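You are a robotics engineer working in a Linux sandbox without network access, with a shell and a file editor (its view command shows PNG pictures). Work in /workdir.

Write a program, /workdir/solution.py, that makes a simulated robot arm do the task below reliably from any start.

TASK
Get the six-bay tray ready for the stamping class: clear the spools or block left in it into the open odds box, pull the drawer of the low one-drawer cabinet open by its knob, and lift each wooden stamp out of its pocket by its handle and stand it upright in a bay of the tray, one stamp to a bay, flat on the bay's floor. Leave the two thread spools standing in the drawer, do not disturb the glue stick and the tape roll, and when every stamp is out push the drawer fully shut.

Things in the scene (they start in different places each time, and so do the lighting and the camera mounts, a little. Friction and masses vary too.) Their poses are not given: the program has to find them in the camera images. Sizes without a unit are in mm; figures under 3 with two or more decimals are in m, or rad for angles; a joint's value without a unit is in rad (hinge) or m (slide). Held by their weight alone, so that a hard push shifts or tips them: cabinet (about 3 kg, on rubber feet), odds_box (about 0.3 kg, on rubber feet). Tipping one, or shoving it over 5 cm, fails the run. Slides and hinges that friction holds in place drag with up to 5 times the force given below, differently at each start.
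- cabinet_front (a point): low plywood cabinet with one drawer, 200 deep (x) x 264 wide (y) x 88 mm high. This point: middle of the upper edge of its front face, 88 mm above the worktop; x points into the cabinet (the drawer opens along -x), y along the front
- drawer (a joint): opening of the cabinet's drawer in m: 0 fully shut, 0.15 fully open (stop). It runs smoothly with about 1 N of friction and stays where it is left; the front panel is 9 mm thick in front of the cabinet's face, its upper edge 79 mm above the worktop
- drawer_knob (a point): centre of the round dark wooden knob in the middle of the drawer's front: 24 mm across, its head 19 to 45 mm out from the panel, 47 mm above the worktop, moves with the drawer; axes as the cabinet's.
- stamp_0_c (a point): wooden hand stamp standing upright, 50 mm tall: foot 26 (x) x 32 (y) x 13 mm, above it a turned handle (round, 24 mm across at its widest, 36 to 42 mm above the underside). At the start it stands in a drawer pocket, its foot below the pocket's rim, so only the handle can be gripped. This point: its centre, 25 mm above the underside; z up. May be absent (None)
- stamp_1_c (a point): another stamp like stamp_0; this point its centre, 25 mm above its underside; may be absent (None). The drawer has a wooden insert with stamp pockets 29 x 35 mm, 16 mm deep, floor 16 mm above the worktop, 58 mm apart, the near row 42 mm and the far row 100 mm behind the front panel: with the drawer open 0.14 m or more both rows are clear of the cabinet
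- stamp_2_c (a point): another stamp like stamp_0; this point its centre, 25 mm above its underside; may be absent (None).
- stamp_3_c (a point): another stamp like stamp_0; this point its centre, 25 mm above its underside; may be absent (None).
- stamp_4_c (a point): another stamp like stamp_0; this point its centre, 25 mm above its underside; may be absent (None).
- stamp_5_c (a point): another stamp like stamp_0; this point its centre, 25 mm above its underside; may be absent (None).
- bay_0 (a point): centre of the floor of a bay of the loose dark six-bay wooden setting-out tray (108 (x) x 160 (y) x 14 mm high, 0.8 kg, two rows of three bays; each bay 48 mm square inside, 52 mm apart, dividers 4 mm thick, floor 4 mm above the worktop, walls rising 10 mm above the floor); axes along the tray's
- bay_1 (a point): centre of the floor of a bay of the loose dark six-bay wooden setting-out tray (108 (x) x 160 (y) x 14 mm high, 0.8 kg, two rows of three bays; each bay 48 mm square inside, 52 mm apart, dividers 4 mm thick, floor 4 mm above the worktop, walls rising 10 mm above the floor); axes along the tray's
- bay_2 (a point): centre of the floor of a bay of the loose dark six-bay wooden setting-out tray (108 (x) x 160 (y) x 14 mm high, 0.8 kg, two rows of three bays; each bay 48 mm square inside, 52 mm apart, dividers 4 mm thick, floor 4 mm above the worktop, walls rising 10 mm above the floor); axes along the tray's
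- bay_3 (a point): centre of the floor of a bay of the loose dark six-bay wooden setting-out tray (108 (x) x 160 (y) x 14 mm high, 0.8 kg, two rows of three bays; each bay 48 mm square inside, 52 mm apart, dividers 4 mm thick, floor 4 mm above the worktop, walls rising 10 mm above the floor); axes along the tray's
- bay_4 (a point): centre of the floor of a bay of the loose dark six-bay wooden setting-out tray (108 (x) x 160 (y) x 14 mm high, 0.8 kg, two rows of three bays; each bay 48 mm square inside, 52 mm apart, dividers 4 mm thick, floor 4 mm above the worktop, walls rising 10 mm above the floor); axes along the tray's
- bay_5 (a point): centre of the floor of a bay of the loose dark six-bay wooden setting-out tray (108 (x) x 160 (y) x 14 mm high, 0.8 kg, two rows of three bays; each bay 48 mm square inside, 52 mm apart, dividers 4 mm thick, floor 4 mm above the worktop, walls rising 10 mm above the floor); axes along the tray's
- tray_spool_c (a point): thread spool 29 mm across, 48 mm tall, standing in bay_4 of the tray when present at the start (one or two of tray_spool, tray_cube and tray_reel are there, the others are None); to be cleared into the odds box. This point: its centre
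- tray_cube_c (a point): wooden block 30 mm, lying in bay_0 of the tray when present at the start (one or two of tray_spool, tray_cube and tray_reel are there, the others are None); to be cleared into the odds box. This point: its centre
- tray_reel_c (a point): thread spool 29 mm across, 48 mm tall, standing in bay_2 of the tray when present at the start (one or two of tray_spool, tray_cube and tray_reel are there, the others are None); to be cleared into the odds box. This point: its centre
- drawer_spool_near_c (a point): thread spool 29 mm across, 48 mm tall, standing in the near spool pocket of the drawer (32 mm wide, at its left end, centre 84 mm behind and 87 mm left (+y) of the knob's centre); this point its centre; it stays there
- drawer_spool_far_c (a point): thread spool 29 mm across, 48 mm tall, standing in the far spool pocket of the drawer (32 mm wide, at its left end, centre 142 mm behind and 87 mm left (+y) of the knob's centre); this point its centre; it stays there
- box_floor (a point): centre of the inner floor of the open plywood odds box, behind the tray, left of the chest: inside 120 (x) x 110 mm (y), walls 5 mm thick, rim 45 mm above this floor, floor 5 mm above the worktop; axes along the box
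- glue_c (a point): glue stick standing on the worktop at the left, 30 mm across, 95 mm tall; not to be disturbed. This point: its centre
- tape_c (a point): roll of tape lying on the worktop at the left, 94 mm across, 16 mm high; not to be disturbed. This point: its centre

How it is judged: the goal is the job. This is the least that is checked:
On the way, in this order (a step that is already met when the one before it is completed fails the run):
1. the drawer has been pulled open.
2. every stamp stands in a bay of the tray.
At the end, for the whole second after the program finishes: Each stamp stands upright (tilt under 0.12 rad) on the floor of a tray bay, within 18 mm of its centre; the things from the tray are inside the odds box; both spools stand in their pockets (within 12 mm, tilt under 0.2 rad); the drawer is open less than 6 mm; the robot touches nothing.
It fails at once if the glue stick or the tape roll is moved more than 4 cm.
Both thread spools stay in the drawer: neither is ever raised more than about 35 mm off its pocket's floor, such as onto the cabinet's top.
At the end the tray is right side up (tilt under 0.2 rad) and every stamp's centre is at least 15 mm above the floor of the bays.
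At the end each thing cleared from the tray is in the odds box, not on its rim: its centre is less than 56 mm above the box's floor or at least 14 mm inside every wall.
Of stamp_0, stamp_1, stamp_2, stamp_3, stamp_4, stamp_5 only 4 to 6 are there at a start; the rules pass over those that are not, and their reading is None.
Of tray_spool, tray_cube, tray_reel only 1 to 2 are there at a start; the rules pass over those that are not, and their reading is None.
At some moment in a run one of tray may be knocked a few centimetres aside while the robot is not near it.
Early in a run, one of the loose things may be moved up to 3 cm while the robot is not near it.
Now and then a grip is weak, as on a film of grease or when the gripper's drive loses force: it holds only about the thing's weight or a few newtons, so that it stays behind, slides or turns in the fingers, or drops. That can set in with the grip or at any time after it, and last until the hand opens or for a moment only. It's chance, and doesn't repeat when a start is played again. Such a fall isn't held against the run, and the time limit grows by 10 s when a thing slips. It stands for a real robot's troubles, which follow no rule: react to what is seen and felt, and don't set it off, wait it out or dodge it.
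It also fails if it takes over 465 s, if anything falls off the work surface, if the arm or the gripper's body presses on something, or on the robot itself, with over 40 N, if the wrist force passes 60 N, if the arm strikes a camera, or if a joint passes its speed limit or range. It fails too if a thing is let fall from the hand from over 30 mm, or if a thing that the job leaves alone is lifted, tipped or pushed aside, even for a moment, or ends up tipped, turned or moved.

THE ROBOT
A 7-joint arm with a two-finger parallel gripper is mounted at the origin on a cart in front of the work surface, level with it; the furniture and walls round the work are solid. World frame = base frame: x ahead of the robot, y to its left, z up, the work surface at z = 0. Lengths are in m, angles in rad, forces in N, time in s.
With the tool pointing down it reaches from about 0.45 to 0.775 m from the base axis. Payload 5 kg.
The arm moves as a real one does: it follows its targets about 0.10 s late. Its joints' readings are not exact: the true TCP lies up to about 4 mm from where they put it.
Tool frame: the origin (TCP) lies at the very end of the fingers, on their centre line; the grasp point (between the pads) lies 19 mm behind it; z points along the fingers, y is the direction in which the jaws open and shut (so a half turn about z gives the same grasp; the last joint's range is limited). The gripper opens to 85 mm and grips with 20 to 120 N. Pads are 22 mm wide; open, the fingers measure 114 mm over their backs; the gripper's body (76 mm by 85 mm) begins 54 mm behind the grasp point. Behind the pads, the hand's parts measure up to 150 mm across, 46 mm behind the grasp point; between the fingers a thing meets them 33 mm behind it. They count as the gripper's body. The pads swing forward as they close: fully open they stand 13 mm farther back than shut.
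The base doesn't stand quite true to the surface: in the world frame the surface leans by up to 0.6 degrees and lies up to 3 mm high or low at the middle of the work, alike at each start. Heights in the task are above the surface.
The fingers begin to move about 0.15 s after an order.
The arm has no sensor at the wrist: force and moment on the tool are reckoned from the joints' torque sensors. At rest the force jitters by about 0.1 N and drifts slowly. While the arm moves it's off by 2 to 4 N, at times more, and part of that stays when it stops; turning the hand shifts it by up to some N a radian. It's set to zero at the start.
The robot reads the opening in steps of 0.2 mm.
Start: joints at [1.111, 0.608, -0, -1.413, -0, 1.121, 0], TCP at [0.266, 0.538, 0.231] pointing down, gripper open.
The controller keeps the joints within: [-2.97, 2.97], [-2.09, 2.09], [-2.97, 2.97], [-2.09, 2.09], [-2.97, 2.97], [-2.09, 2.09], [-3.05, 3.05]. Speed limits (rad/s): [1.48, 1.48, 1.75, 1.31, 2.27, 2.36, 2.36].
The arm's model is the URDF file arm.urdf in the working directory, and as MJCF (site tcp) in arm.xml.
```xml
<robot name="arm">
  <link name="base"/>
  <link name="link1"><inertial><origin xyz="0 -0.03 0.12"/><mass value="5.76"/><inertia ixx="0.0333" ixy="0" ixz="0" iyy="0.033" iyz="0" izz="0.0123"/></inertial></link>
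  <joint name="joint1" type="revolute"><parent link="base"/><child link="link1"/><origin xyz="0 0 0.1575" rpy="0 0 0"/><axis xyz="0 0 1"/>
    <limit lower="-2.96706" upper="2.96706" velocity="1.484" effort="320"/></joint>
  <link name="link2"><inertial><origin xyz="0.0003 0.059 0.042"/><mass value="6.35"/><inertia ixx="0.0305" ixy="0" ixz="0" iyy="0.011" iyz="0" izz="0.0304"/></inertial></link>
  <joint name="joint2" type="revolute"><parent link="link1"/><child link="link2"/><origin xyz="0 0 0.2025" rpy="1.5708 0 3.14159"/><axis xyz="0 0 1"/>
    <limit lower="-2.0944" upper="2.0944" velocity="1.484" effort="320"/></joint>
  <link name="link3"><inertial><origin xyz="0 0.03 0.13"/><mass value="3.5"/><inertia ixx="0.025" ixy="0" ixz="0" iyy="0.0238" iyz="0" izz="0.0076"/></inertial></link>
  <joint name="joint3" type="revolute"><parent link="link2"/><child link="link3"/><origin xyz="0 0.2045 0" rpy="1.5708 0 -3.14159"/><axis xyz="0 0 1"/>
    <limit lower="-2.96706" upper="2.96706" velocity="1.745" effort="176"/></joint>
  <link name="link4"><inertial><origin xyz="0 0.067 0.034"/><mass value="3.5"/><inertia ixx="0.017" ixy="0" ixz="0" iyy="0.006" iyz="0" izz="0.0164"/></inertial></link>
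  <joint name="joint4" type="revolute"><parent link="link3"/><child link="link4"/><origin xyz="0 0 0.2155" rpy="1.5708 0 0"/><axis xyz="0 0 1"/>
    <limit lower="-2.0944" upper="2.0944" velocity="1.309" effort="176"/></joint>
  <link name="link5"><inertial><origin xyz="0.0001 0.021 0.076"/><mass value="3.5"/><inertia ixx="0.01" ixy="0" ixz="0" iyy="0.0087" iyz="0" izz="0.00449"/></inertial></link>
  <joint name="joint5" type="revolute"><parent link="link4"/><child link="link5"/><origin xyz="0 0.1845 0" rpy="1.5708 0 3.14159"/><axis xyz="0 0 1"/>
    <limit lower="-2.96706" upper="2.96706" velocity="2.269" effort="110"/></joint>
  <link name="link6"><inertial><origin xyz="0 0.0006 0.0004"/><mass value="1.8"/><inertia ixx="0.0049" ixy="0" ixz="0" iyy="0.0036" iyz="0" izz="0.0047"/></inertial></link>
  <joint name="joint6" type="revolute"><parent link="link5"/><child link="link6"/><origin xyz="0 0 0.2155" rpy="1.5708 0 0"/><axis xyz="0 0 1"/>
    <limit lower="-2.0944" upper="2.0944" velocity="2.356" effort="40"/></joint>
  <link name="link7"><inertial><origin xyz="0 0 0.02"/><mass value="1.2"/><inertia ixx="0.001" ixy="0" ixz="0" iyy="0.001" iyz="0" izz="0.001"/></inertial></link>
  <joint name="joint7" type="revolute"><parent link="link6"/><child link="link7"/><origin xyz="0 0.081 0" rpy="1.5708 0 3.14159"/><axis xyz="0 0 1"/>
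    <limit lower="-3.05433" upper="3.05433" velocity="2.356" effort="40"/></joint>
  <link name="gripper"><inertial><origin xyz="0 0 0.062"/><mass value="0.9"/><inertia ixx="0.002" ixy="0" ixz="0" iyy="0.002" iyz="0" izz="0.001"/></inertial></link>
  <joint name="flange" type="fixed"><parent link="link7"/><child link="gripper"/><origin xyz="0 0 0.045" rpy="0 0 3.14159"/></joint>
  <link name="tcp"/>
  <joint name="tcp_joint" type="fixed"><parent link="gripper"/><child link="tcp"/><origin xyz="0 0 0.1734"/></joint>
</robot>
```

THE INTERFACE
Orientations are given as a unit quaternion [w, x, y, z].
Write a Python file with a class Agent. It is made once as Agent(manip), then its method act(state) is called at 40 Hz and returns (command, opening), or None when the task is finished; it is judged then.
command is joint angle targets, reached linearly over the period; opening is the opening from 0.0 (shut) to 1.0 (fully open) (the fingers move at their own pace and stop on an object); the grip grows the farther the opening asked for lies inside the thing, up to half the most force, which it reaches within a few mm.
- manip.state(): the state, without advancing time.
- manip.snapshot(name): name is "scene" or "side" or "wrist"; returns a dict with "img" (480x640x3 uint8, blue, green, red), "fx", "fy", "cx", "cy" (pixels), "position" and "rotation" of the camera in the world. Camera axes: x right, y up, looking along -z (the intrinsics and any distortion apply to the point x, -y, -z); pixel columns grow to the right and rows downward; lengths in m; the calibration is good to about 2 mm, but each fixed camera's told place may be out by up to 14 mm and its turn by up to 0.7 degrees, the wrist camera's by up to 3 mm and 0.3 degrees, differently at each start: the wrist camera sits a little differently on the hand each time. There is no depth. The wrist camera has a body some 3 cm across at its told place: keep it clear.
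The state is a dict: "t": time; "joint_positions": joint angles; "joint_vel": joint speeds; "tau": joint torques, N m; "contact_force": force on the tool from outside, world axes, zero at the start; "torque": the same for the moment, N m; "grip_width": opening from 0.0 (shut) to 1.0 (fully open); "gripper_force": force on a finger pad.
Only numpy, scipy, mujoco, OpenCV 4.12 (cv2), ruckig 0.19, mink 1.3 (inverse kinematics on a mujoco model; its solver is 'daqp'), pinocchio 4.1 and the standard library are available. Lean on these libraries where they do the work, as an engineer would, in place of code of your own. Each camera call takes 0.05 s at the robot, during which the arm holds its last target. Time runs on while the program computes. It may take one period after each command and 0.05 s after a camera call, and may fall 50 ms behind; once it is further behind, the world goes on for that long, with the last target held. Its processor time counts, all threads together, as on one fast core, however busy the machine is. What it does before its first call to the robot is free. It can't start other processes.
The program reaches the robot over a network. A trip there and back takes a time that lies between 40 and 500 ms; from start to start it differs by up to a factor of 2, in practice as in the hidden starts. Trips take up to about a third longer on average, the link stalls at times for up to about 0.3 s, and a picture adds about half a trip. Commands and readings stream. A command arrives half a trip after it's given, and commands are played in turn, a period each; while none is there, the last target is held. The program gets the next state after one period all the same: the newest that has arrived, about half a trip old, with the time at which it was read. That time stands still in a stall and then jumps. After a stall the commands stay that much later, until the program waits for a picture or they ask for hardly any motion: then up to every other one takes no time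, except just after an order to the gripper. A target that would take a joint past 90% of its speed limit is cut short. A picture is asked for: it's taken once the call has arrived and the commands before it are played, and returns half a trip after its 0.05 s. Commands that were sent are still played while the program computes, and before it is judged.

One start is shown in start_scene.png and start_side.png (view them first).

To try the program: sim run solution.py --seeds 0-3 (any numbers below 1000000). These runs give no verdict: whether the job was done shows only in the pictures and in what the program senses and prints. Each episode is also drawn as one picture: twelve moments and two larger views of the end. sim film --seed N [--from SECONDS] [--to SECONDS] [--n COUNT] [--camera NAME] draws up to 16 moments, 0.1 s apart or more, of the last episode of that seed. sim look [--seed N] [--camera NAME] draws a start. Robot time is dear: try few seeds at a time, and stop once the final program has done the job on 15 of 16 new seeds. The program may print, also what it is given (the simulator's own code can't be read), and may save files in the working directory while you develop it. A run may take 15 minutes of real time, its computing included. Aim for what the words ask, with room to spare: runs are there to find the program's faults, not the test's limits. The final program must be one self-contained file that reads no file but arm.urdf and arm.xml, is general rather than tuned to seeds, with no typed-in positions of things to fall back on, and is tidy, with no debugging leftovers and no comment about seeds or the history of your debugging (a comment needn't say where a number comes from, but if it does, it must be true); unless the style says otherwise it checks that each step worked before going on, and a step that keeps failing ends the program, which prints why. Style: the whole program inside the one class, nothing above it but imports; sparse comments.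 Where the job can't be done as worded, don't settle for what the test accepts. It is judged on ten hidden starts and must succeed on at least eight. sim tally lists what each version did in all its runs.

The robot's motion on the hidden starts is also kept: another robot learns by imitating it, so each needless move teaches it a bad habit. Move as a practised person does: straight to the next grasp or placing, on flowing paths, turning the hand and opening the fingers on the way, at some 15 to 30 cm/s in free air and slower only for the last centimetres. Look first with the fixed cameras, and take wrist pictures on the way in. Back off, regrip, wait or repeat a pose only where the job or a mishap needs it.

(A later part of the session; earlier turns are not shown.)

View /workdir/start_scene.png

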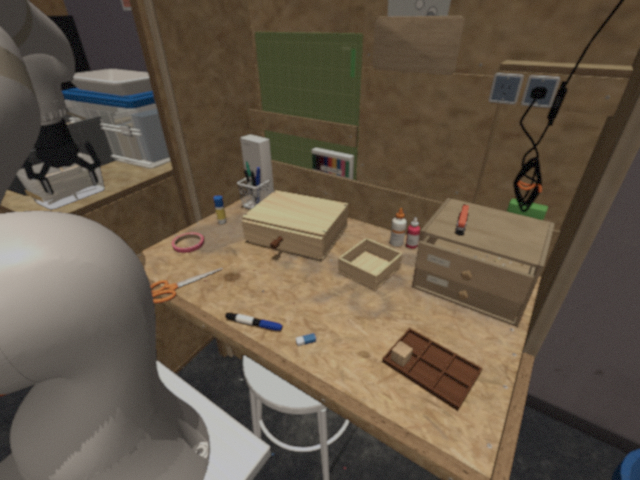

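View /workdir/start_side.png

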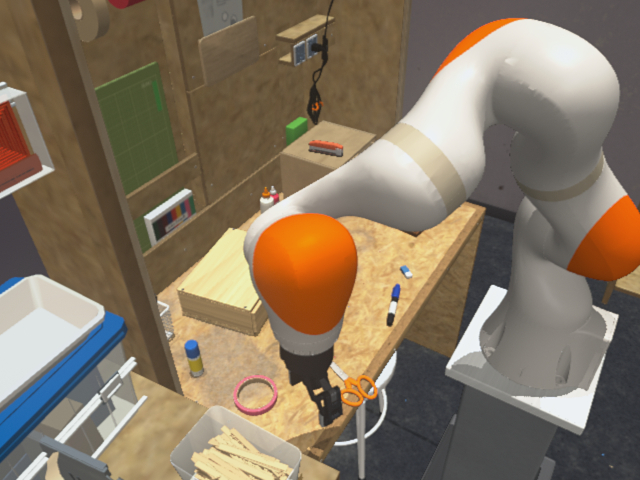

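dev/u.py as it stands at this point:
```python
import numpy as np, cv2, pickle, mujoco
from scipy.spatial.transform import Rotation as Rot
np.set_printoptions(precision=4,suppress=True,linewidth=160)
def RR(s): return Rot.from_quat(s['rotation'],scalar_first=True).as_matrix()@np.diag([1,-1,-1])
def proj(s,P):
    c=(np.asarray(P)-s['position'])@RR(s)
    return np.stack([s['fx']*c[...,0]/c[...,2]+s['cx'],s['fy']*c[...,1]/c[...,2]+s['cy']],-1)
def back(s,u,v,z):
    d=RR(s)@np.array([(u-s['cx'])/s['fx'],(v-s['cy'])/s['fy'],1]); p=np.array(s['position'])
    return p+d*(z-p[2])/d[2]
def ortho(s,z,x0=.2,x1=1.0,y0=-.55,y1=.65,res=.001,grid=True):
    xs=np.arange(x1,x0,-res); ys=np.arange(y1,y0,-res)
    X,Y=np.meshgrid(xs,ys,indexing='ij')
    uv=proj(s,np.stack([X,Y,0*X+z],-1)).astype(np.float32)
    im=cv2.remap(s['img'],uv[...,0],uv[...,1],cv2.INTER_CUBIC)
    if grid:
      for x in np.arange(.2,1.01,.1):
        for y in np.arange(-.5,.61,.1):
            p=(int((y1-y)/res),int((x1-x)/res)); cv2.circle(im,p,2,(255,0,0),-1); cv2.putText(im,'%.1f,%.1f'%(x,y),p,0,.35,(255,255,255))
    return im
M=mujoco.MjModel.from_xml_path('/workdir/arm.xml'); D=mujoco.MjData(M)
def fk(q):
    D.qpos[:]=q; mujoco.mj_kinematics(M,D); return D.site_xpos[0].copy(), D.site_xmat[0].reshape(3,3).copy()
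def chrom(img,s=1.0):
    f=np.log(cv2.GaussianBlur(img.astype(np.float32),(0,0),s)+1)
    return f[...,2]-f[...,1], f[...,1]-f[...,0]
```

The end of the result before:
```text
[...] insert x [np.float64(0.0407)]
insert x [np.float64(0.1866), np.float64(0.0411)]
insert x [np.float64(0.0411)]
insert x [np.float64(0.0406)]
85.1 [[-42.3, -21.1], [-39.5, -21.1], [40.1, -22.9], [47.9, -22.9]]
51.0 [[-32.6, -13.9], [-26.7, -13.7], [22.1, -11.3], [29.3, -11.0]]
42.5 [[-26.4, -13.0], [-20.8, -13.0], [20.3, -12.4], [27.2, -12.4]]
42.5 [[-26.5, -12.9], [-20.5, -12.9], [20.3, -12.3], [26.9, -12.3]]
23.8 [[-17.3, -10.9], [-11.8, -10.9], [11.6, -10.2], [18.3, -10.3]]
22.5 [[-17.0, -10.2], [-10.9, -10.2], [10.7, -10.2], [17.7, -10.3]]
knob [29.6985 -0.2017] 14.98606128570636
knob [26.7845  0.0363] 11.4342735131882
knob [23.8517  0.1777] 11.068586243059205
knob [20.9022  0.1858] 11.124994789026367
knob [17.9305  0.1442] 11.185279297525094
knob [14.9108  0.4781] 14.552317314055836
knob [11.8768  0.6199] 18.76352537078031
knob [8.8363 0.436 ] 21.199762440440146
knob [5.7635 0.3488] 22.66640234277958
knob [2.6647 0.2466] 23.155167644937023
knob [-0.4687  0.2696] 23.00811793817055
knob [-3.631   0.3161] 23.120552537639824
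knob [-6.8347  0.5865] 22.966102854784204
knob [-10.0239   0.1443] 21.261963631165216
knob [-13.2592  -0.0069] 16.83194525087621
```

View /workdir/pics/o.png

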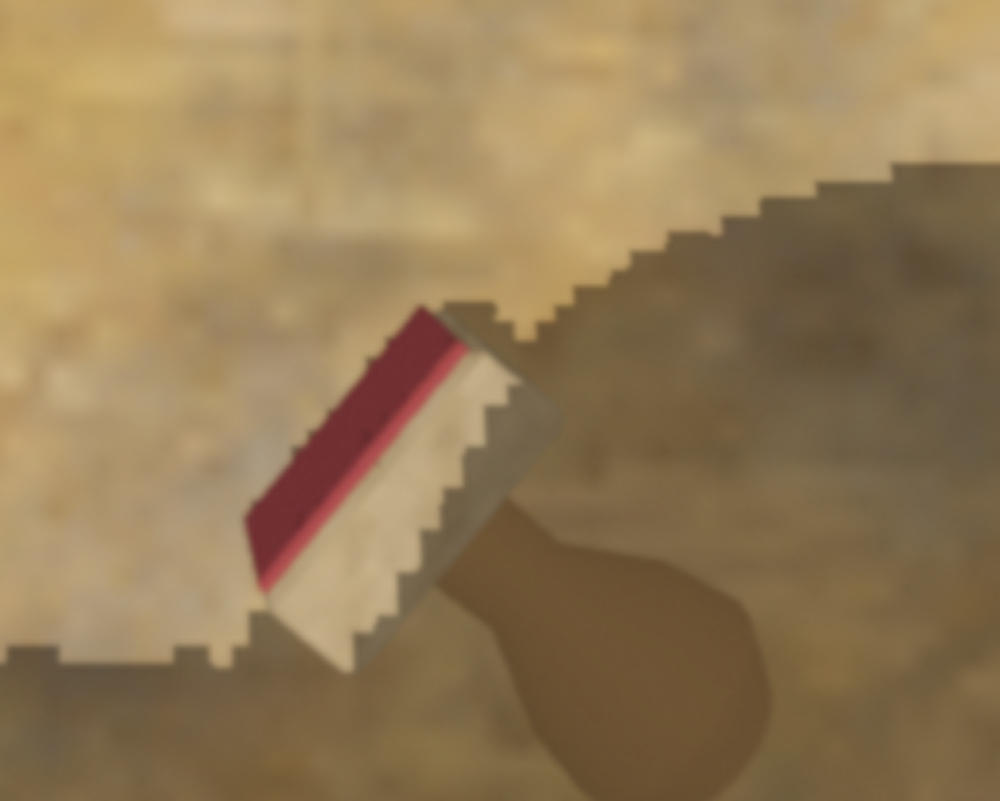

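```bash
cd /workdir; cat > /tmp/a.py <<'E'
import sys,time; sys.path.insert(0,'dev')
from u import *
ims=[]
for i in range(16):
    s=pickle.load(open(f'data/s{i}.pkl','rb'))['wrist']; im=s['img']
    a=np.hstack([im[310:450,150:250],im[310:450,495:625]]); a=cv2.resize((255*(a/255)**.6).astype(np.uint8),None,fx=2,fy=2,interpolation=cv2.INTER_CUBIC)
    a[36,::3]=(0,0,255); a[::3,146]=(0,0,255); a[::3,256]=(0,0,255); ims.append(a)
cv2.imwrite('pics/m.png',np.vstack([np.hstack(ims[i:i+4]) for i in range(0,16,4)]))
E
python /tmp/a.py
```

View /workdir/pics/m.png

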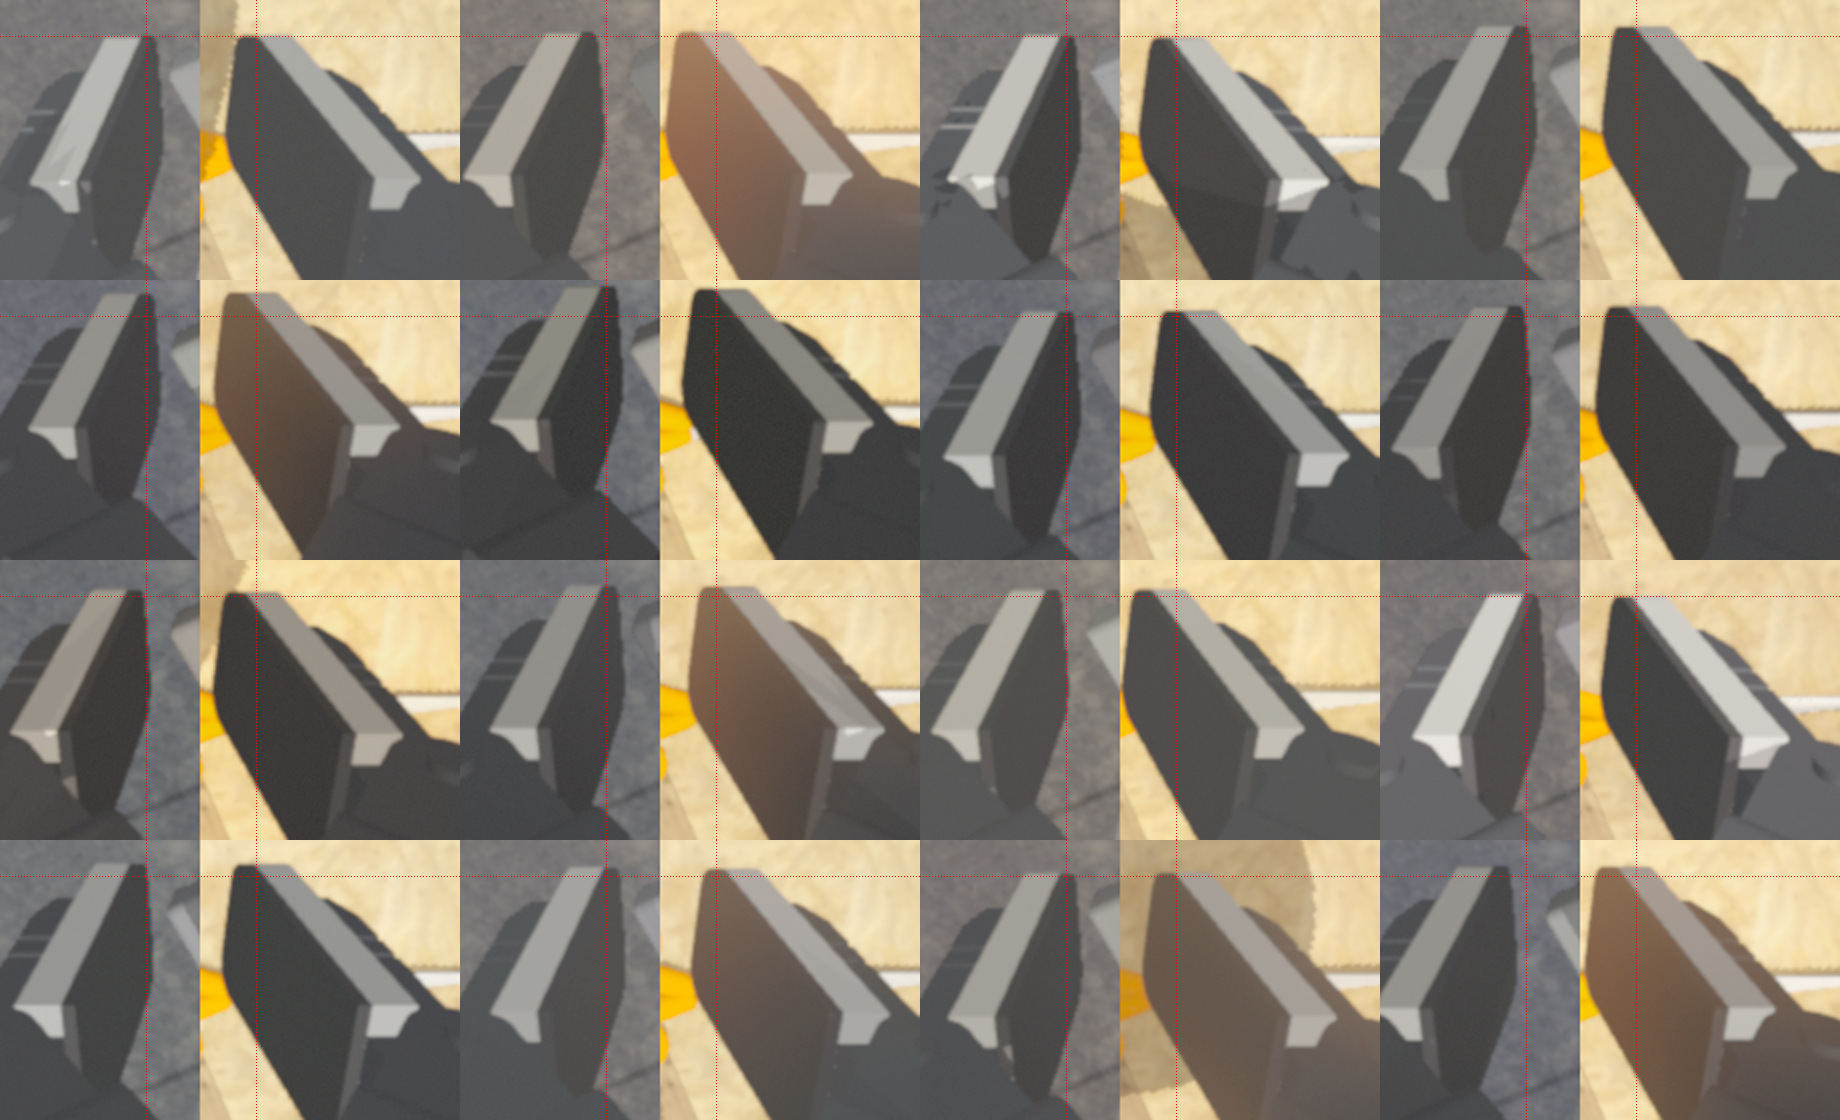

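```bash
cd /workdir; cat > /tmp/a.py <<'E'
import sys,time; sys.path.insert(0,'dev')
from u import *
ims=[pickle.load(open(f'data/s{i}.pkl','rb'))['wrist']['img'] for i in (1,15,5,14)]
cv2.imwrite('pics/m.png',np.vstack([np.hstack(ims[i:i+2]) for i in range(0,4,2)]))
E
python /tmp/a.py
```

View /workdir/pics/m.png

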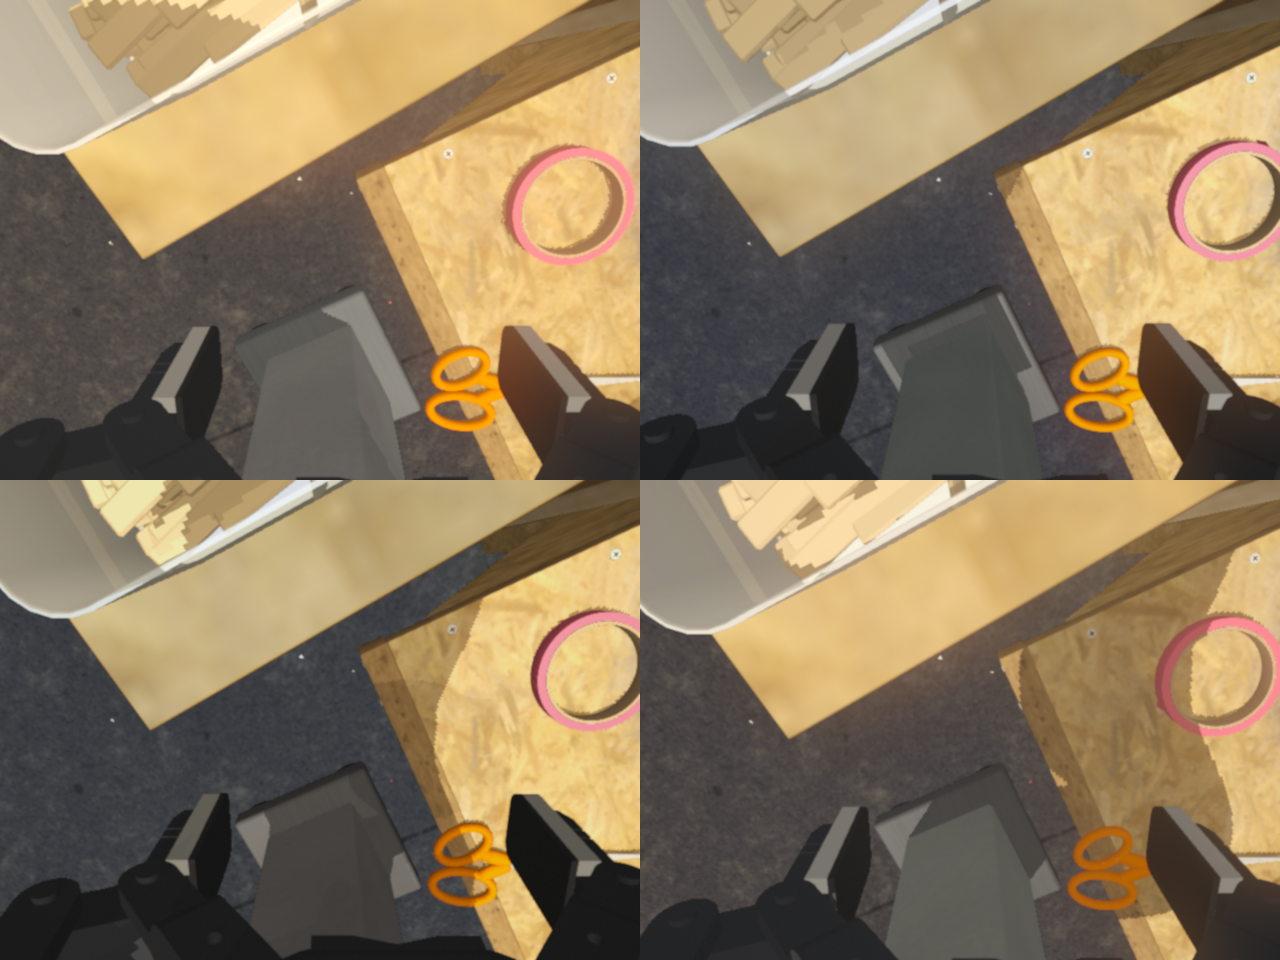

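```bash
cd /workdir; cat > solution.py <<'E'
from itertools import product
from types import SimpleNamespace

import cv2
import mink
import mujoco
import numpy as np
import ruckig
from scipy.ndimage import map_coordinates
from scipy.optimize import minimize
from scipy.spatial.transform import Rotation


class Agent:
    DT = 0.025
    STROKE = 0.085
    FAST, SLOW = 0.28, 0.08
    FIRM, LIGHT = 0.0024, 0.0011
    TRAVEL = 0.12
    PULL = 0.144
    BAYS = [(x, y) for y in (-0.052, 0, 0.052) for x in (0.026, -0.026)]
    POCKETS = [(x, y) for y in (-0.087, -0.029, 0.029) for x in (0.084, 0.142)]

    def __init__(self, manip):
        cv2.setNumThreads(1)
        self.manip = manip
        self.model = mujoco.MjModel.from_xml_path("arm.xml")
        self.arm = mink.Configuration(self.model)
        self.probe = mink.Configuration(self.model)
        self.tool_task = mink.FrameTask("tcp", "site", 1.0, 0.3)
        self.elbow_task = mink.PostureTask(self.model, [0, 0, 0.02, 0, 0, 0, 0])
        self.elbow_task.set_target(np.zeros(7))
        self.shapes = {
            "tray": [("dark", self.block(0.108, 0.160, 0, 0.014))],
            "knob": [("dark", self.turned(*rings)[:, ::-1]) for rings in (
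                [(0.007, -0.013), (0.012, -0.007), (0.012, 0.005), (0.0095, 0.012), (0.006, 0.017)],
                [(0.006, 0.017), (0.006, 0.024)])],
            "block": [("odd", self.block(0.03, 0.03, -0.015, 0.015))],
            "spool": [("odd", self.turned((0.0145, -0.024), (0.0145, -0.021))),
                      ("thread", self.turned((0.0135, -0.021), (0.0135, 0.021))),
                      ("odd", self.turned((0.0145, 0.021), (0.0145, 0.024)))],
        }
        self.gap = self.STROKE
        self.camera_shift = np.zeros(3)
        self.worktop = {}
        self.job = self.do_job()

    def act(self, state):
        self.state = state
        try:
            next(self.job)
        except StopIteration:
            return None
        except RuntimeError as reason:
            print("Giving up:", reason)
            return None
        return self.solve(self.arm, self.hand, 2), self.gap / self.STROKE

    def do_job(self):
        self.arm.update(self.state["joint_positions"])
        self.hand = self.sensed_hand()
        self.survey()
        yield from self.clear_tray()
        yield from self.open_drawer()
        yield from self.set_out_stamps()
        yield from self.shut_drawer()

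    def survey(self):
        view = self.look("scene")
        bench, span = self.pose(0.6, 0), (0.22, 0.45, 0.6)
        self.box = self.find_rim(view, "odds box", (0.125, 0.115, 0.05), bench, span, 0.003)
        self.cabinet = self.find_rim(view, "cabinet", (0.19, 0.254, 0.088), bench, span, 0.003)
        self.knob = self.shift(self.cabinet, -0.141, 0, 0.047)
        self.tray = bench
        self.find_tray(view, 0.5, 0)

    def clear_tray(self):
        for _ in range(8):
            self.gap = 0.05
            yield from self.travel(self.shift(self.tray, -0.02, 0, 0.14))
            view = self.look()
            self.find_tray(view)
            odds = self.find_odds(view)
            if not odds:
                return
            kind, pose = odds[0]
            size, below = (0.03, 0.016) if kind == "block" else (0.029, 0.02)
            grasp = self.at_height(pose, self.tray[2] + 0.004 + below)
            yield from self.move((self.at_height(grasp, 0.09), self.FAST, 0.025), *self.descent(grasp))
            yield from self.grip(size - self.FIRM)
            spot = self.shift(self.box, 0.018 if len(odds) > 1 else -0.026, 0, 0.005 + below)
            if (yield from self.travel(self.at_height(spot, self.TRAVEL), self.loss_watch())):
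                continue
            self.box = self.find_rim(self.look(), "odds box", (0.125, 0.115, 0.05), self.box, (0.06, 0.06, 0.3), 0.0015)
            spot = self.shift(self.box, 0.018 if len(odds) > 1 else -0.026, 0, 0.005 + below + self.tray[2])
            yield from self.set_down(spot, size, 0.003)
            yield from self.grip(size + 0.014)
            if len(odds) == 1:
                return

    def open_drawer(self):
        self.gap = 0.046
        yield from self.travel(self.at_height(self.shift(self.knob, -0.025), self.TRAVEL))
        view = self.look()
        self.calibrate(view)
        self.find_knob(view)
        self.shut = self.knob
        end = self.shift(self.shut, -self.PULL)
        grasp = self.within_reach(self.knob, end, 0.014)
        yield from self.move((self.at_height(grasp, 0.1), self.FAST, 0.015), *self.descent(grasp))
        yield from self.grip(0.024 - self.FIRM)
        yield from self.move((self.shift(grasp, -self.PULL), 0.13, 0))
        self.knob = end
        yield from self.grip(0.042)

    def set_out_stamps(self):
        yield from self.travel(self.at_height(self.shift(self.knob, 0.084, -0.029), self.TRAVEL))
        self.look()
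        n = 0
        floor, margin = None, 0.003
        for x, y in self.POCKETS:
            grasp = self.shift(self.knob, x, y, -0.006)
            yield from self.move(*self.overhead(grasp, 0.105), *self.descent(grasp))
            yield from self.grip(0.024 - self.FIRM)
            if (yield from self.travel(self.at_height(self.shift(self.tray, *self.BAYS[n]), self.TRAVEL), self.loss_watch())):
                self.gap = 0.042
                continue
            self.find_tray(self.look())
            floor = floor or self.tray[2] + 0.029
            touch = yield from self.set_down(self.at_height(self.shift(self.tray, *self.BAYS[n]), floor), 0.024, margin)
            if touch is not None:
                floor, margin = touch[2], 0
            yield from self.grip(0.042)
            n += 1
        yield from self.travel(self.at_height(self.hand, self.TRAVEL))
        self.find_tray(self.look())

    def shut_drawer(self):
        yield from self.travel(self.at_height(self.shift(self.knob, 0.05, -0.01), 0.135))
        self.look()
        self.gap = 0.0
        start = self.shift(self.knob, -0.036)
        start = self.within_reach(start, start, 0.014)
        end = self.shift(start, self.PULL + 0.009)
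        yield from self.move(*self.overhead(start, 0.105), (start, self.FAST, 0.005), (end, 0.12, 0))
        yield from self.press(self.turn(self.shut)[:, 0], 0.01, self.state["contact_force"], 7)
        back = self.shift(self.hand, -0.025)
        yield from self.move((back, self.FAST, 0.015), (self.at_height(back, 0.1), self.FAST, 0))
        self.find_knob(self.look())

    # Motion

    def solve(self, arm, pose, rounds):
        turn = mink.SO3.from_matrix(self.turn(pose) * (1, -1, -1))
        self.tool_task.set_target(mink.SE3.from_rotation_and_translation(turn, pose[:3]))
        for _ in range(rounds):
            arm.integrate_inplace(mink.solve_ik(arm, [self.tool_task, self.elbow_task], 1.0, "daqp", 1e-6), 1.0)
        return arm.q

    def sensed_hand(self):
        self.probe.update(self.state["joint_positions"])
        tool = self.probe.get_transform_frame_to_world("tcp", "site").as_matrix()
        return self.pose(*tool[:3, 3], np.arctan2(tool[0, 1], -tool[1, 1]), np.arctan2(-tool[2, 0], -tool[2, 2]))

    def within_reach(self, point, nearest, depth):
        pose = point.copy()
        pose[4] = max(0, 0.435 - np.hypot(*nearest[:2])) / 0.25
        pose[:3] = self.place(pose, (0, 0, -depth))
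        return pose

    def profile(self, length, speed):
        limits, path = ruckig.InputParameter(1), ruckig.Trajectory(1)
        limits.target_position = [length]
        limits.max_velocity, limits.max_acceleration, limits.max_jerk = [speed], [0.9], [7.0]
        ruckig.Ruckig(1).calculate(limits, path)
        return np.array([path.at_time(t)[0][0] for t in np.arange(0, path.duration + self.DT, self.DT)])

    def move(self, *legs, stop_if=None):
        """Follow legs (goal, speed, blend radius at the goal); returns True if stop_if cut the move short."""
        steps, start, tail, radius = np.zeros((0, 6)), self.hand, 0, 0
        for goal, speed, blend in legs:
            change = goal - start
            length = max(np.linalg.norm(change * (1, 1, 1, 0.22, 0.5, 0)), 1e-5)
            along = self.profile(length, speed)
            overlap = min(tail, np.sum(along[1:] < radius))
            leg = np.outer(np.diff(along) / length, change)
            steps = np.vstack([steps, np.zeros((len(leg) - overlap, 6))])
            steps[-len(leg):] += leg
            start, tail, radius = goal, np.sum(along[:-1] > length - blend), blend
        path = self.hand + np.cumsum(steps, axis=0)
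        ticks = np.arange(len(path))
        clock, rate = -1.0, 1.0
        while clock < ticks[-1] and rate > 0:
            if rate < 1 or (stop_if and stop_if()):
                rate -= 1 / 16
            clock += rate
            self.hand = np.array([np.interp(clock, ticks, column) for column in path.T])
            yield
        return rate < 1

    def overhead(self, goal, height):
        rise = [(self.at_height(self.hand, height), self.FAST, 0.03)] if self.hand[2] < height - 0.015 else []
        return rise + [(self.at_height(goal, height), self.FAST, 0.025)]

    def descent(self, goal):
        return [(self.shift(goal, 0, 0, 0.018), self.FAST, 0.008), (goal, self.SLOW, 0)]

    def travel(self, goal, stop_if=None):
        return (yield from self.move(*self.overhead(goal, goal[2]), stop_if=stop_if))

    def grip(self, gap):
        wait = 0.36 if gap < self.gap else 0.18
        self.gap = gap
        for _ in range(round(wait / self.DT)):
            yield

    def empty_handed(self):
        return self.state["gripper_force"] < 0.5 and self.state["grip_width"] * self.STROKE < self.gap + 0.0006

    def loss_watch(self):
        return self.empty_handed

    def press(self, direction, reach, rest, force):
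        """Feel forward, never far enough ahead of the readings to push hard; returns where it touched."""
        for _ in range(round(8 / self.DT)):
            sensed = self.sensed_hand()
            if (rest - self.state["contact_force"]) @ direction > force:
                return sensed
            lead = (self.hand - sensed)[:3] @ direction
            step = np.clip(0.001 - lead, 0, 0.004 * self.DT)
            reach -= step
            if reach < 0:
                break
            self.hand = self.hand + self.pose(*(step * direction))
            yield
        return None

    def set_down(self, goal, size, margin):
        def ease_grip():
            nonlocal rest
            if self.hand[2] < goal[2] + 0.015:
                self.gap = size - self.LIGHT
            if self.sensed_hand()[2] > goal[2] + 0.006:
                rest = self.state["contact_force"]

        rest = self.state["contact_force"]
        yield from self.move((self.at_height(goal, self.hand[2] - 0.015), self.FAST, 0.02),
                             *self.descent(self.shift(goal, 0, 0, margin)), stop_if=ease_grip)
        return (yield from self.press(np.array([0, 0, -1]), margin + 0.004, rest, 4))

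    # Geometry

    @staticmethod
    def pose(*values):
        return np.pad(np.array(values, float), (0, 6 - len(values)))

    @staticmethod
    def turn(pose):
        return Rotation.from_euler("ZYZ", pose[3:]).as_matrix()

    def place(self, pose, points):
        return np.asarray(points) @ self.turn(pose).T + pose[:3]

    @staticmethod
    def shift(pose, x, y=0.0, z=0.0):
        cos, sin = np.cos(pose[3]), np.sin(pose[3])
        return pose + (cos * x - sin * y, sin * x + cos * y, z, 0, 0, 0)

    @staticmethod
    def at_height(pose, z):
        return np.r_[pose[:2], z, pose[3:]]

    @staticmethod
    def block(depth, width, bottom, top):
        return np.array(list(product((-depth / 2, depth / 2), (-width / 2, width / 2), (bottom, top))))

    @staticmethod
    def turned(*rings):
        return np.array([(r * np.cos(a), r * np.sin(a), z) for r, z in rings for a in np.arange(20) * np.pi / 10])

    # Vision

    def look(self, camera="wrist"):
        shot = self.manip.snapshot(camera)
        self.state = self.manip.state()
        image = cv2.GaussianBlur(shot["img"].astype(np.float32), (0, 0), 0.8)
        blue, green, red = cv2.split(cv2.log(image + 1))
        # Colour ratios, with the camera's compression of highlights undone, hardly change in shadow.
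        warm, yellow = (red - green) / (1 - image[..., 2] / 565), green - blue
        seen = (yellow > 0.14) | (np.abs(warm) > 0.3)
        redness = warm - 0.35 * yellow
        worktop = self.worktop.setdefault(camera, np.median(redness[seen][::16]))
        view = SimpleNamespace(
            image=image, warm=warm, yellow=yellow, seen=seen,
            lens=np.array([[shot["fx"], 0, shot["cx"]], [0, shot["fy"], shot["cy"]], [0, 0, 1]]),
            turn=Rotation.from_quat(shot["rotation"], scalar_first=True).as_matrix() * (1, -1, -1),
            origin=np.array(shot["position"]))
        if camera == "wrist":
            view.origin += self.turn(self.hand) @ self.camera_shift
        view.votes = {"dark": np.clip((redness - worktop - 0.1) / 0.04, -1, 1) * seen,
                      "thread": np.where((warm < -0.1) | (yellow > 1), 1, -1).astype(np.float32) * seen}
        return view

    @staticmethod
    def project(view, points):
        rays = (points - view.origin) @ view.turn @ view.lens.T
        return rays[..., :2] / np.maximum(rays[..., 2:], 0.01)

    @staticmethod
    def unproject(view, pixels, z):
        rays = np.c_[pixels, np.ones(len(pixels))] @ np.linalg.inv(view.lens).T @ view.turn.T
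        return view.origin + rays * (z - view.origin[2]) / np.minimum(rays[:, 2:], -0.01)

    def top_view(self, view, image, pose, half, cell):
        axes = self.turn(pose)[:, :2] * cell
        warp = view.lens @ view.turn.T @ np.c_[axes[:, ::-1], pose[:3] - axes @ half - view.origin]
        return cv2.warpPerspective(image, warp, (2 * half[1] + 1, 2 * half[0] + 1),
                                   flags=cv2.INTER_LINEAR | cv2.WARP_INVERSE_MAP, borderMode=cv2.BORDER_REPLICATE)

    def draw(self, view, kind, pose):
        """Paint a shape's convex parts from back to front; returns a window and the part numbers in it."""
        turn = self.turn(pose)
        parts = [points @ turn.T + pose[:3] for _, points in self.shapes[kind]]
        outlines = [self.project(view, points) for points in parts]
        corners = np.vstack(outlines)
        size = view.seen.shape[::-1]
        low = np.clip(corners.min(0).astype(int), 0, np.subtract(size, 1))
        high = np.clip(corners.max(0).astype(int) + 2, low + 1, size)
        labels = np.zeros((high - low)[::-1], np.uint8)
        eye = (view.origin - pose[:3]) @ turn[:, 2]
        away = [max(points[0, 2] - eye, eye - points[-1, 2]) for _, points in self.shapes[kind]]
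        for i in np.argsort(away)[::-1]:
            hull = cv2.convexHull(((outlines[i] - low) * 16).astype(np.int32))
            cv2.fillConvexPoly(labels, hull, int(i) + 1, shift=4)
        return np.s_[low[1]:high[1], low[0]:high[0]], labels

    def score(self, views, kind, pose):
        """The colour votes for a shape at a pose: their sum and their mean."""
        total, area = 0.0, 1
        for view in views:
            window, labels = self.draw(view, kind, pose)
            area += np.count_nonzero(labels[view.seen[window]])
            for i, (material, _) in enumerate(self.shapes[kind]):
                total += view.votes[material][window][labels == i + 1].sum()
        return total, total / area

    def fit(self, views, kind, pose, steps):
        basis = np.diag(self.pose(*steps))[np.nonzero(steps)]
        simplex = np.vstack([np.zeros(len(basis)), np.eye(len(basis))])
        best = minimize(lambda x: -self.score(views, kind, pose + x @ basis)[0], simplex[0], method="Nelder-Mead",
                        options={"initial_simplex": simplex, "xatol": 0.06, "fatol": np.inf, "maxfev": 50 * len(basis)})
        pose = pose + best.x @ basis
        total, mean = self.score(views, kind, pose)
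        return SimpleNamespace(kind=kind, pose=pose, total=total, mean=mean)

    def blobs(self, view, mask, z):
        """Centre, sides and yaw of the rectangle round each patch of a mask, taken to lie at height z."""
        mask = cv2.morphologyEx(mask.astype(np.uint8), cv2.MORPH_OPEN, np.ones((3, 3), np.uint8))
        for outline in cv2.findContours(mask, cv2.RETR_EXTERNAL, cv2.CHAIN_APPROX_SIMPLE)[0]:
            points = self.unproject(view, outline[:, 0], z)[:, :2].astype(np.float32)
            centre, sides, angle = cv2.minAreaRect(points)
            yaw = np.radians(angle + (90 if sides[0] > sides[1] else 0))
            yield self.pose(*centre, z, (yaw + np.pi / 2) % np.pi - np.pi / 2), cv2.contourArea(points)

    def find_rim(self, view, name, size, guess, span, cell):
        """Find a level rectangle whose four edges are lighter than what lies beside them."""
        light = np.log(view.image[..., 1] + 8)
        half = np.round(np.array(size[:2]) / 2 / cell).astype(int)
        search = np.round(np.array(span[:2]) / cell).astype(int)
        best, found = 0.7, None
        for yaw in guess[3] + np.arange(-span[2], span[2] + 0.01, 0.04):
            frame = self.pose(*guess[:2], size[2], yaw)
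            top = self.top_view(view, light, frame, search + half + 3, cell)
            score = 0
            for axis, line in enumerate([(2 * half[1], 1), (1, 2 * half[0])]):
                sides = [cv2.blur(np.clip((top - np.roll(top, d, axis)) / 0.12, -1, 1), line) for d in (3, -3)]
                edge = np.sqrt(np.maximum(*sides).clip(0))
                score = score + (np.roll(edge, half[axis], axis) + np.roll(edge, -half[axis], axis)) / 4
            _, peak, _, at = cv2.minMaxLoc(score[half[0] + 3:-half[0] - 3, half[1] + 3:-half[1] - 3])
            if peak > best:
                best, found = peak, self.shift(frame, *((at[::-1] - search) * cell), -size[2])
        if found is None:
            raise RuntimeError(f"the {name} is not to be seen")
        return found

    def find_tray(self, view, radius=0.12, rise=0.003):
        patches = [(area, pose) for pose, area in self.blobs(view, view.votes["dark"] > 0, 0.012)
                   if 0.005 < area < 0.025 and np.linalg.norm((pose - self.tray)[:2]) < radius]
        if patches:
            guess = self.at_height(max(patches, key=lambda patch: patch[0])[1], self.tray[2])
            tray = self.fit([view], "tray", guess, (0.002, 0.002, rise, 0.02))
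            if tray.mean > 0.2:
                self.tray = tray.pose
                return
        raise RuntimeError("the tray is not to be seen")

    def find_odds(self, view):
        window, labels = self.draw(view, "tray", self.tray)
        odd = view.votes["odd"] = np.zeros_like(view.warm)
        odd[window] = -view.votes["dark"][window] * labels
        odd[view.votes["thread"] > 0] = -0.5
        odds = []
        for x, y in self.BAYS:
            bay = self.shift(self.tray, x, y, 0.004)
            if self.top_view(view, view.votes["dark"], bay, (12, 12), 0.001).mean() > 0:
                continue
            best = max(self.fit([view], "block", self.shift(bay, 0, 0, 0.015), (0.004, 0.004, 0, 0.2)),
                       self.fit([view], "spool", self.shift(bay, 0, 0, 0.024), (0.004, 0.004)), key=lambda f: f.total)
            odds.append((best.kind, best.pose))
        return odds

    def calibrate(self, view):
        """Correct the wrist camera's place on the hand from where it sees the fingertips."""
        contrast = np.log(np.maximum(2 * view.image[..., 2] - view.image[..., 0], 20))
        shifts = np.mgrid[-20:20:0.5, -20:20:0.5].reshape(2, -1).T
        half = self.state["grip_width"] * self.STROKE / 2
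        tips = []
        for side in (1, -1):
            corner = np.array([0.008, side * (half + 0.0005), 0.001])
            score = 0
            for far, outward in (((-0.016, 0, 0), (side, 0)), ((0, side * 0.006, 0), (0, -1))):
                edge = self.project(view, self.place(self.hand, corner + np.outer(np.linspace(0.15, 1, 10), far)))
                outer, inner = [map_coordinates(contrast.T, (edge + shifts[:, None] + d * np.array(outward)).T, order=1)
                                for d in (1.5, -1.5)]
                score = score + (outer - inner).mean(0)
            pixel = self.project(view, self.place(self.hand, corner)) + shifts[score.argmax()]
            tips.append((self.unproject(view, [pixel], self.hand[2] + corner[2])[0], self.place(self.hand, corner)))
        seen, true = np.array(tips).transpose(1, 0, 2)
        error = (true - seen).mean(0)
        if np.linalg.norm(error) < 0.007:
            view.origin += error
            self.camera_shift += error @ self.turn(self.hand)

    def find_knob(self, view):
        patches = [pose for pose, area in self.blobs(view, view.votes["dark"] > 0, 0.047) if 0.0003 < area < 0.0012]
        fits = [self.fit([view], "knob", np.r_[pose[:2], self.knob[2:]], (0.003, 0.002))
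                for pose in patches if np.linalg.norm((pose - self.knob)[:2]) < 0.08]
        knob = max(fits, key=lambda f: f.total, default=None)
        if knob is None or knob.mean < 0.6:
            raise RuntimeError("the drawer's knob is not to be seen")
        light = np.log(view.image[..., 1] + 8)
        yaws = knob.pose[3] + np.arange(-0.2, 0.2, 0.002)
        edge = self.shift(knob.pose, 0.036, 0, 0.032)
        strips = [self.top_view(view, light, self.pose(*edge[:3], yaw), (30, 200), 0.0005) for yaw in yaws]
        knob.pose[3] = yaws[np.argmax([np.sum(np.diff(strip.mean(1)) ** 2) for strip in strips])]
        self.knob = self.fit([view], "knob", knob.pose, (0.001, 0.001)).pose
E
cat > dev/wrap.py <<'E'


import pickle as _pk, os as _os, random as _rnd, time as _time, inspect as _insp
np.set_printoptions(precision=4, suppress=True, linewidth=200)
_Base = Agent
class _M:
    def __init__(s, m, a): s.m=m; s.a=a; s.n=0
    def state(s): return s.m.state()
    def snapshot(s, name):
        d=s.m.snapshot(name); a=s.a
        e=dict(d); e.update(name=name, st=s.m.state(), by=[f.name for f in __import__('traceback').extract_stack()][-3],
            attrs={k:v for k,v in vars(a).items() if k in ('hand','gap','tray','box','knob','cabinet','shut','camera_shift','worktop','colours','placed','waiting')})
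        _pk.dump(e, open('%s/%03d.pkl'%(a._dir,s.n),'wb')); a._p('pic',s.n,name,e['by']); s.n+=1
        return d
class Agent(_Base):
    def __init__(s, m):
        s._dir='data/run_%d'%int.from_bytes(_os.urandom(4),'little'); _os.makedirs(s._dir); print('DIR',s._dir)
        s._f=open(s._dir+'/log.txt','w',buffering=1); s._t=open(s._dir+'/trace.bin','wb',buffering=0)
        super().__init__(_M(m,s))
    def _p(s,*a): print('%.2f'%s.state['t'],*a,file=s._f)
    def act(s, st):
        r=super().act(st)
        np.r_[st['t'],s.hand,s.gap,s.sensed_hand()[:3],st['contact_force'],st['grip_width']*.085,st['gripper_force']].tofile(s._t)
        if r is not None and 'SABOTAGE' in globals(): r=SABOTAGE(s,r)
        return r
def _wrap(name, show):
    f=getattr(_Base,name,None)
    if f is None: return
    if _insp.isgeneratorfunction(f):
        def g(s,*a,**k):
            r=yield from f(s,*a,**k); s._p(name,show(s,a,r)); return r
    else:
        def g(s,*a,**k):
            r=f(s,*a,**k); s._p(name,show(s,a,r)); return r
    setattr(Agent,name,g)
_wrap('fit',lambda s,a,r:'%s %s %.0f %.2f'%(r.kind,r.pose,r.total,r.mean))
_wrap('find_rim',lambda s,a,r:(a[1],r))
_wrap('calibrate',lambda s,a,r:s.camera_shift)
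_wrap('press',lambda s,a,r:(r,s.hand[:3],s.state['contact_force']-a[2],s.state['gripper_force']))
_wrap('set_down',lambda s,a,r:a[0])
_wrap('travel',lambda s,a,r:('STOPPED' if r else '',round(s.state['gripper_force'],1),round(s.state['grip_width']*85,1)))
for _n in ('search','plan_grasp','check_hold','plan_placing','find_stamps','check_bays'): _wrap(_n,lambda s,a,r:r)
E
cat > dev/go.sh <<'E'
#!/bin/bash
# usage: go.sh seeds [extra.py]
cd /workdir; cat solution.py dev/wrap.py $2 > dev/logged.py
sim run dev/logged.py --seeds $1 | tee /tmp/out.txt | grep -v -e DIR -e 'printed:'
awk '/^seed [0-9]+:/{s=$2; sub(":","",s)} /DIR/{system("rm -rf data/r"s"; mv "$2" data/r"s)}' /tmp/out.txt
E
chmod +x dev/go.sh; time dev/go.sh 10-12; cat data/r10/log.txt
```

```text
seed 10: ran (97.05 s, 0.23 s of it while the program computed)
  peaks (forces smoothed over 0.04 s; joint_speed as a share of its limit): {'wrist_N': 25.29, 'joint_speed': 0.52}
    Giving up: the drawer's knob is not to be seen
seed 11: ran (71.46 s, 0.21 s of it while the program computed)
  peaks (forces smoothed over 0.04 s; joint_speed as a share of its limit): {'wrist_N': 24.6, 'joint_speed': 0.59}
    Giving up: the tray is not to be seen
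seed 12: ran (81.59 s, 0.22 s of it while the program computed)
  peaks (forces smoothed over 0.04 s; joint_speed as a share of its limit): {'wrist_N': 26.0, 'joint_speed': 0.51}
    Giving up: the tray is not to be seen
seed 10 drawn, picture: /workdir/pics/film_23_10.png
seed 11 drawn, picture: /workdir/pics/film_23_11.png
seed 12 drawn, picture: /workdir/pics/film_23_12.png
3 run
0.00 pic 0 scene survey
0.42 find_rim ('odds box', array([ 0.6585, -0.0589,  0.    , -0.08  ,  0.    ,  0.    ]))
0.42 find_rim ('cabinet', array([ 0.7758,  0.1911,  0.    , -0.04  ,  0.    ,  0.    ]))
0.42 fit tray [ 0.4553 -0.3307  0.      0.2518  0.      0.    ] 2546 0.64
4.33 travel ('', 0.0, 49.9)
4.33 pic 1 wrist clear_tray
5.11 fit tray [ 0.4445 -0.3393 -0.0051  0.2543  0.      0.    ] 41936 0.85
5.11 fit block [ 0.4194 -0.4128  0.0139  1.0965  0.      0.    ] 1967 0.52
5.11 fit spool [ 0.4307 -0.3956  0.0229  0.2543  0.      0.    ] 3180 0.86
9.32 travel ('', 49.6, 27.6)
9.32 pic 2 wrist clear_tray
10.17 find_rim ('odds box', array([ 0.646 , -0.0671,  0.    , -0.06  ,  0.    ,  0.    ]))
14.24 press (array([ 0.62  , -0.0656,  0.0195, -0.06  ,  0.    ,  0.    ]), array([ 0.62  , -0.0656,  0.0186]), array([-1.3882,  0.0166,  4.1561]), 31.178911328315735)
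14.24 set_down [ 0.62   -0.0656  0.0199 -0.06    0.      0.    ]
16.38 travel ('', 0.0, 46.0)
16.38 pic 3 wrist open_drawer
17.14 calibrate [0.0019 0.     0.    ]
17.14 fit knob [ 0.6187  0.1809  0.047  -0.04    0.      0.    ] 3060 0.90
17.14 fit knob [ 0.6187  0.1809  0.047  -0.028   0.      0.    ] 3070 0.90
21.57 travel ('', 0.0, 41.9)
21.57 pic 4 wrist set_out_stamps
26.54 travel ('', 25.0, 22.0)
26.54 pic 5 wrist set_out_stamps
27.20 fit tray [ 0.4457 -0.3376 -0.0059  0.2582  0.      0.    ] 34620 0.70
28.42 press (array([ 0.4842, -0.3813,  0.0795,  0.2582, -0.    ,  0.    ]), array([ 0.4841, -0.3813,  0.0261]), array([0.4461, 0.9165, 4.4329]), 25.017609209753573)
28.42 set_down [ 0.4841 -0.3813  0.0231  0.2582  0.      0.    ]
34.92 travel ('', 25.0, 22.0)
34.92 pic 6 wrist set_out_stamps
35.77 fit tray [ 0.4468 -0.3383 -0.0055  0.258   0.      0.    ] 49885 0.84
38.98 press (None, array([ 0.435 , -0.3952,  0.0755]), array([-1.2124,  1.7032, -1.8618]), 11.127263050584588)
38.98 set_down [ 0.435  -0.3952  0.0795  0.258   0.      0.    ]
45.46 travel ('', 25.0, 22.0)
45.46 pic 7 wrist set_out_stamps
46.15 fit tray [ 0.4457 -0.3383 -0.0052  0.2591  0.      0.    ] 19283 0.41
49.39 press (None, array([ 0.4708, -0.3316,  0.0755]), array([-1.3087, -0.213 , -1.9444]), 11.142392398469383)
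49.39 set_down [ 0.4708 -0.3316  0.0795  0.2591  0.      0.    ]
55.80 travel ('', 25.0, 22.0)
55.80 pic 8 wrist set_out_stamps
56.59 fit tray [ 0.4465 -0.3388 -0.0046  0.2554  0.      0.    ] 34324 0.58
59.77 press (None, array([ 0.4214, -0.3453,  0.0755]), array([ 0.0597, -0.6689, -0.9656]), 11.125553664460313)
59.77 set_down [ 0.4214 -0.3453  0.0795  0.2554  0.      0.    ]
66.40 travel ('', 25.0, 22.0)
66.40 pic 9 wrist set_out_stamps
67.08 fit tray [ 0.4646 -0.3012 -0.0052  0.2457  0.      0.    ] 20145 0.37
70.63 press (None, array([ 0.4772, -0.2445,  0.0755]), array([ 1.7097, -0.8225,  1.1713]), 11.143666362622753)
70.63 set_down [ 0.4772 -0.2445  0.0795  0.2457  0.      0.    ]
76.86 travel ('', 25.0, 22.0)
76.86 pic 10 wrist set_out_stamps
77.52 fit tray [ 0.465  -0.3015 -0.0067  0.2452  0.      0.    ] 17390 0.30
80.82 press (None, array([ 0.4272, -0.2574,  0.0755]), array([ 0.3895, -1.5604,  0.6359]), 11.127649907721207)
80.82 set_down [ 0.4272 -0.2574  0.0795  0.2452  0.      0.    ]
81.58 travel ('', 0.0, 41.9)
81.58 pic 11 wrist set_out_stamps
82.32 fit tray [ 0.465  -0.3016 -0.005   0.2466  0.      0.    ] 12800 0.21
84.50 travel ('', 0.0, 41.9)
84.50 pic 12 wrist shut_drawer
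93.88 press (array([ 0.5953,  0.1818,  0.0328, -0.0276,  0.0024,  0.    ]), array([0.5963, 0.1815, 0.033 ]), array([-6.9837,  1.0002,  3.7779]), 5.7161686607287265)
94.88 pic 13 wrist shut_drawer

real	3m13.612s
user	0m0.066s
sys	0m0.020s
```

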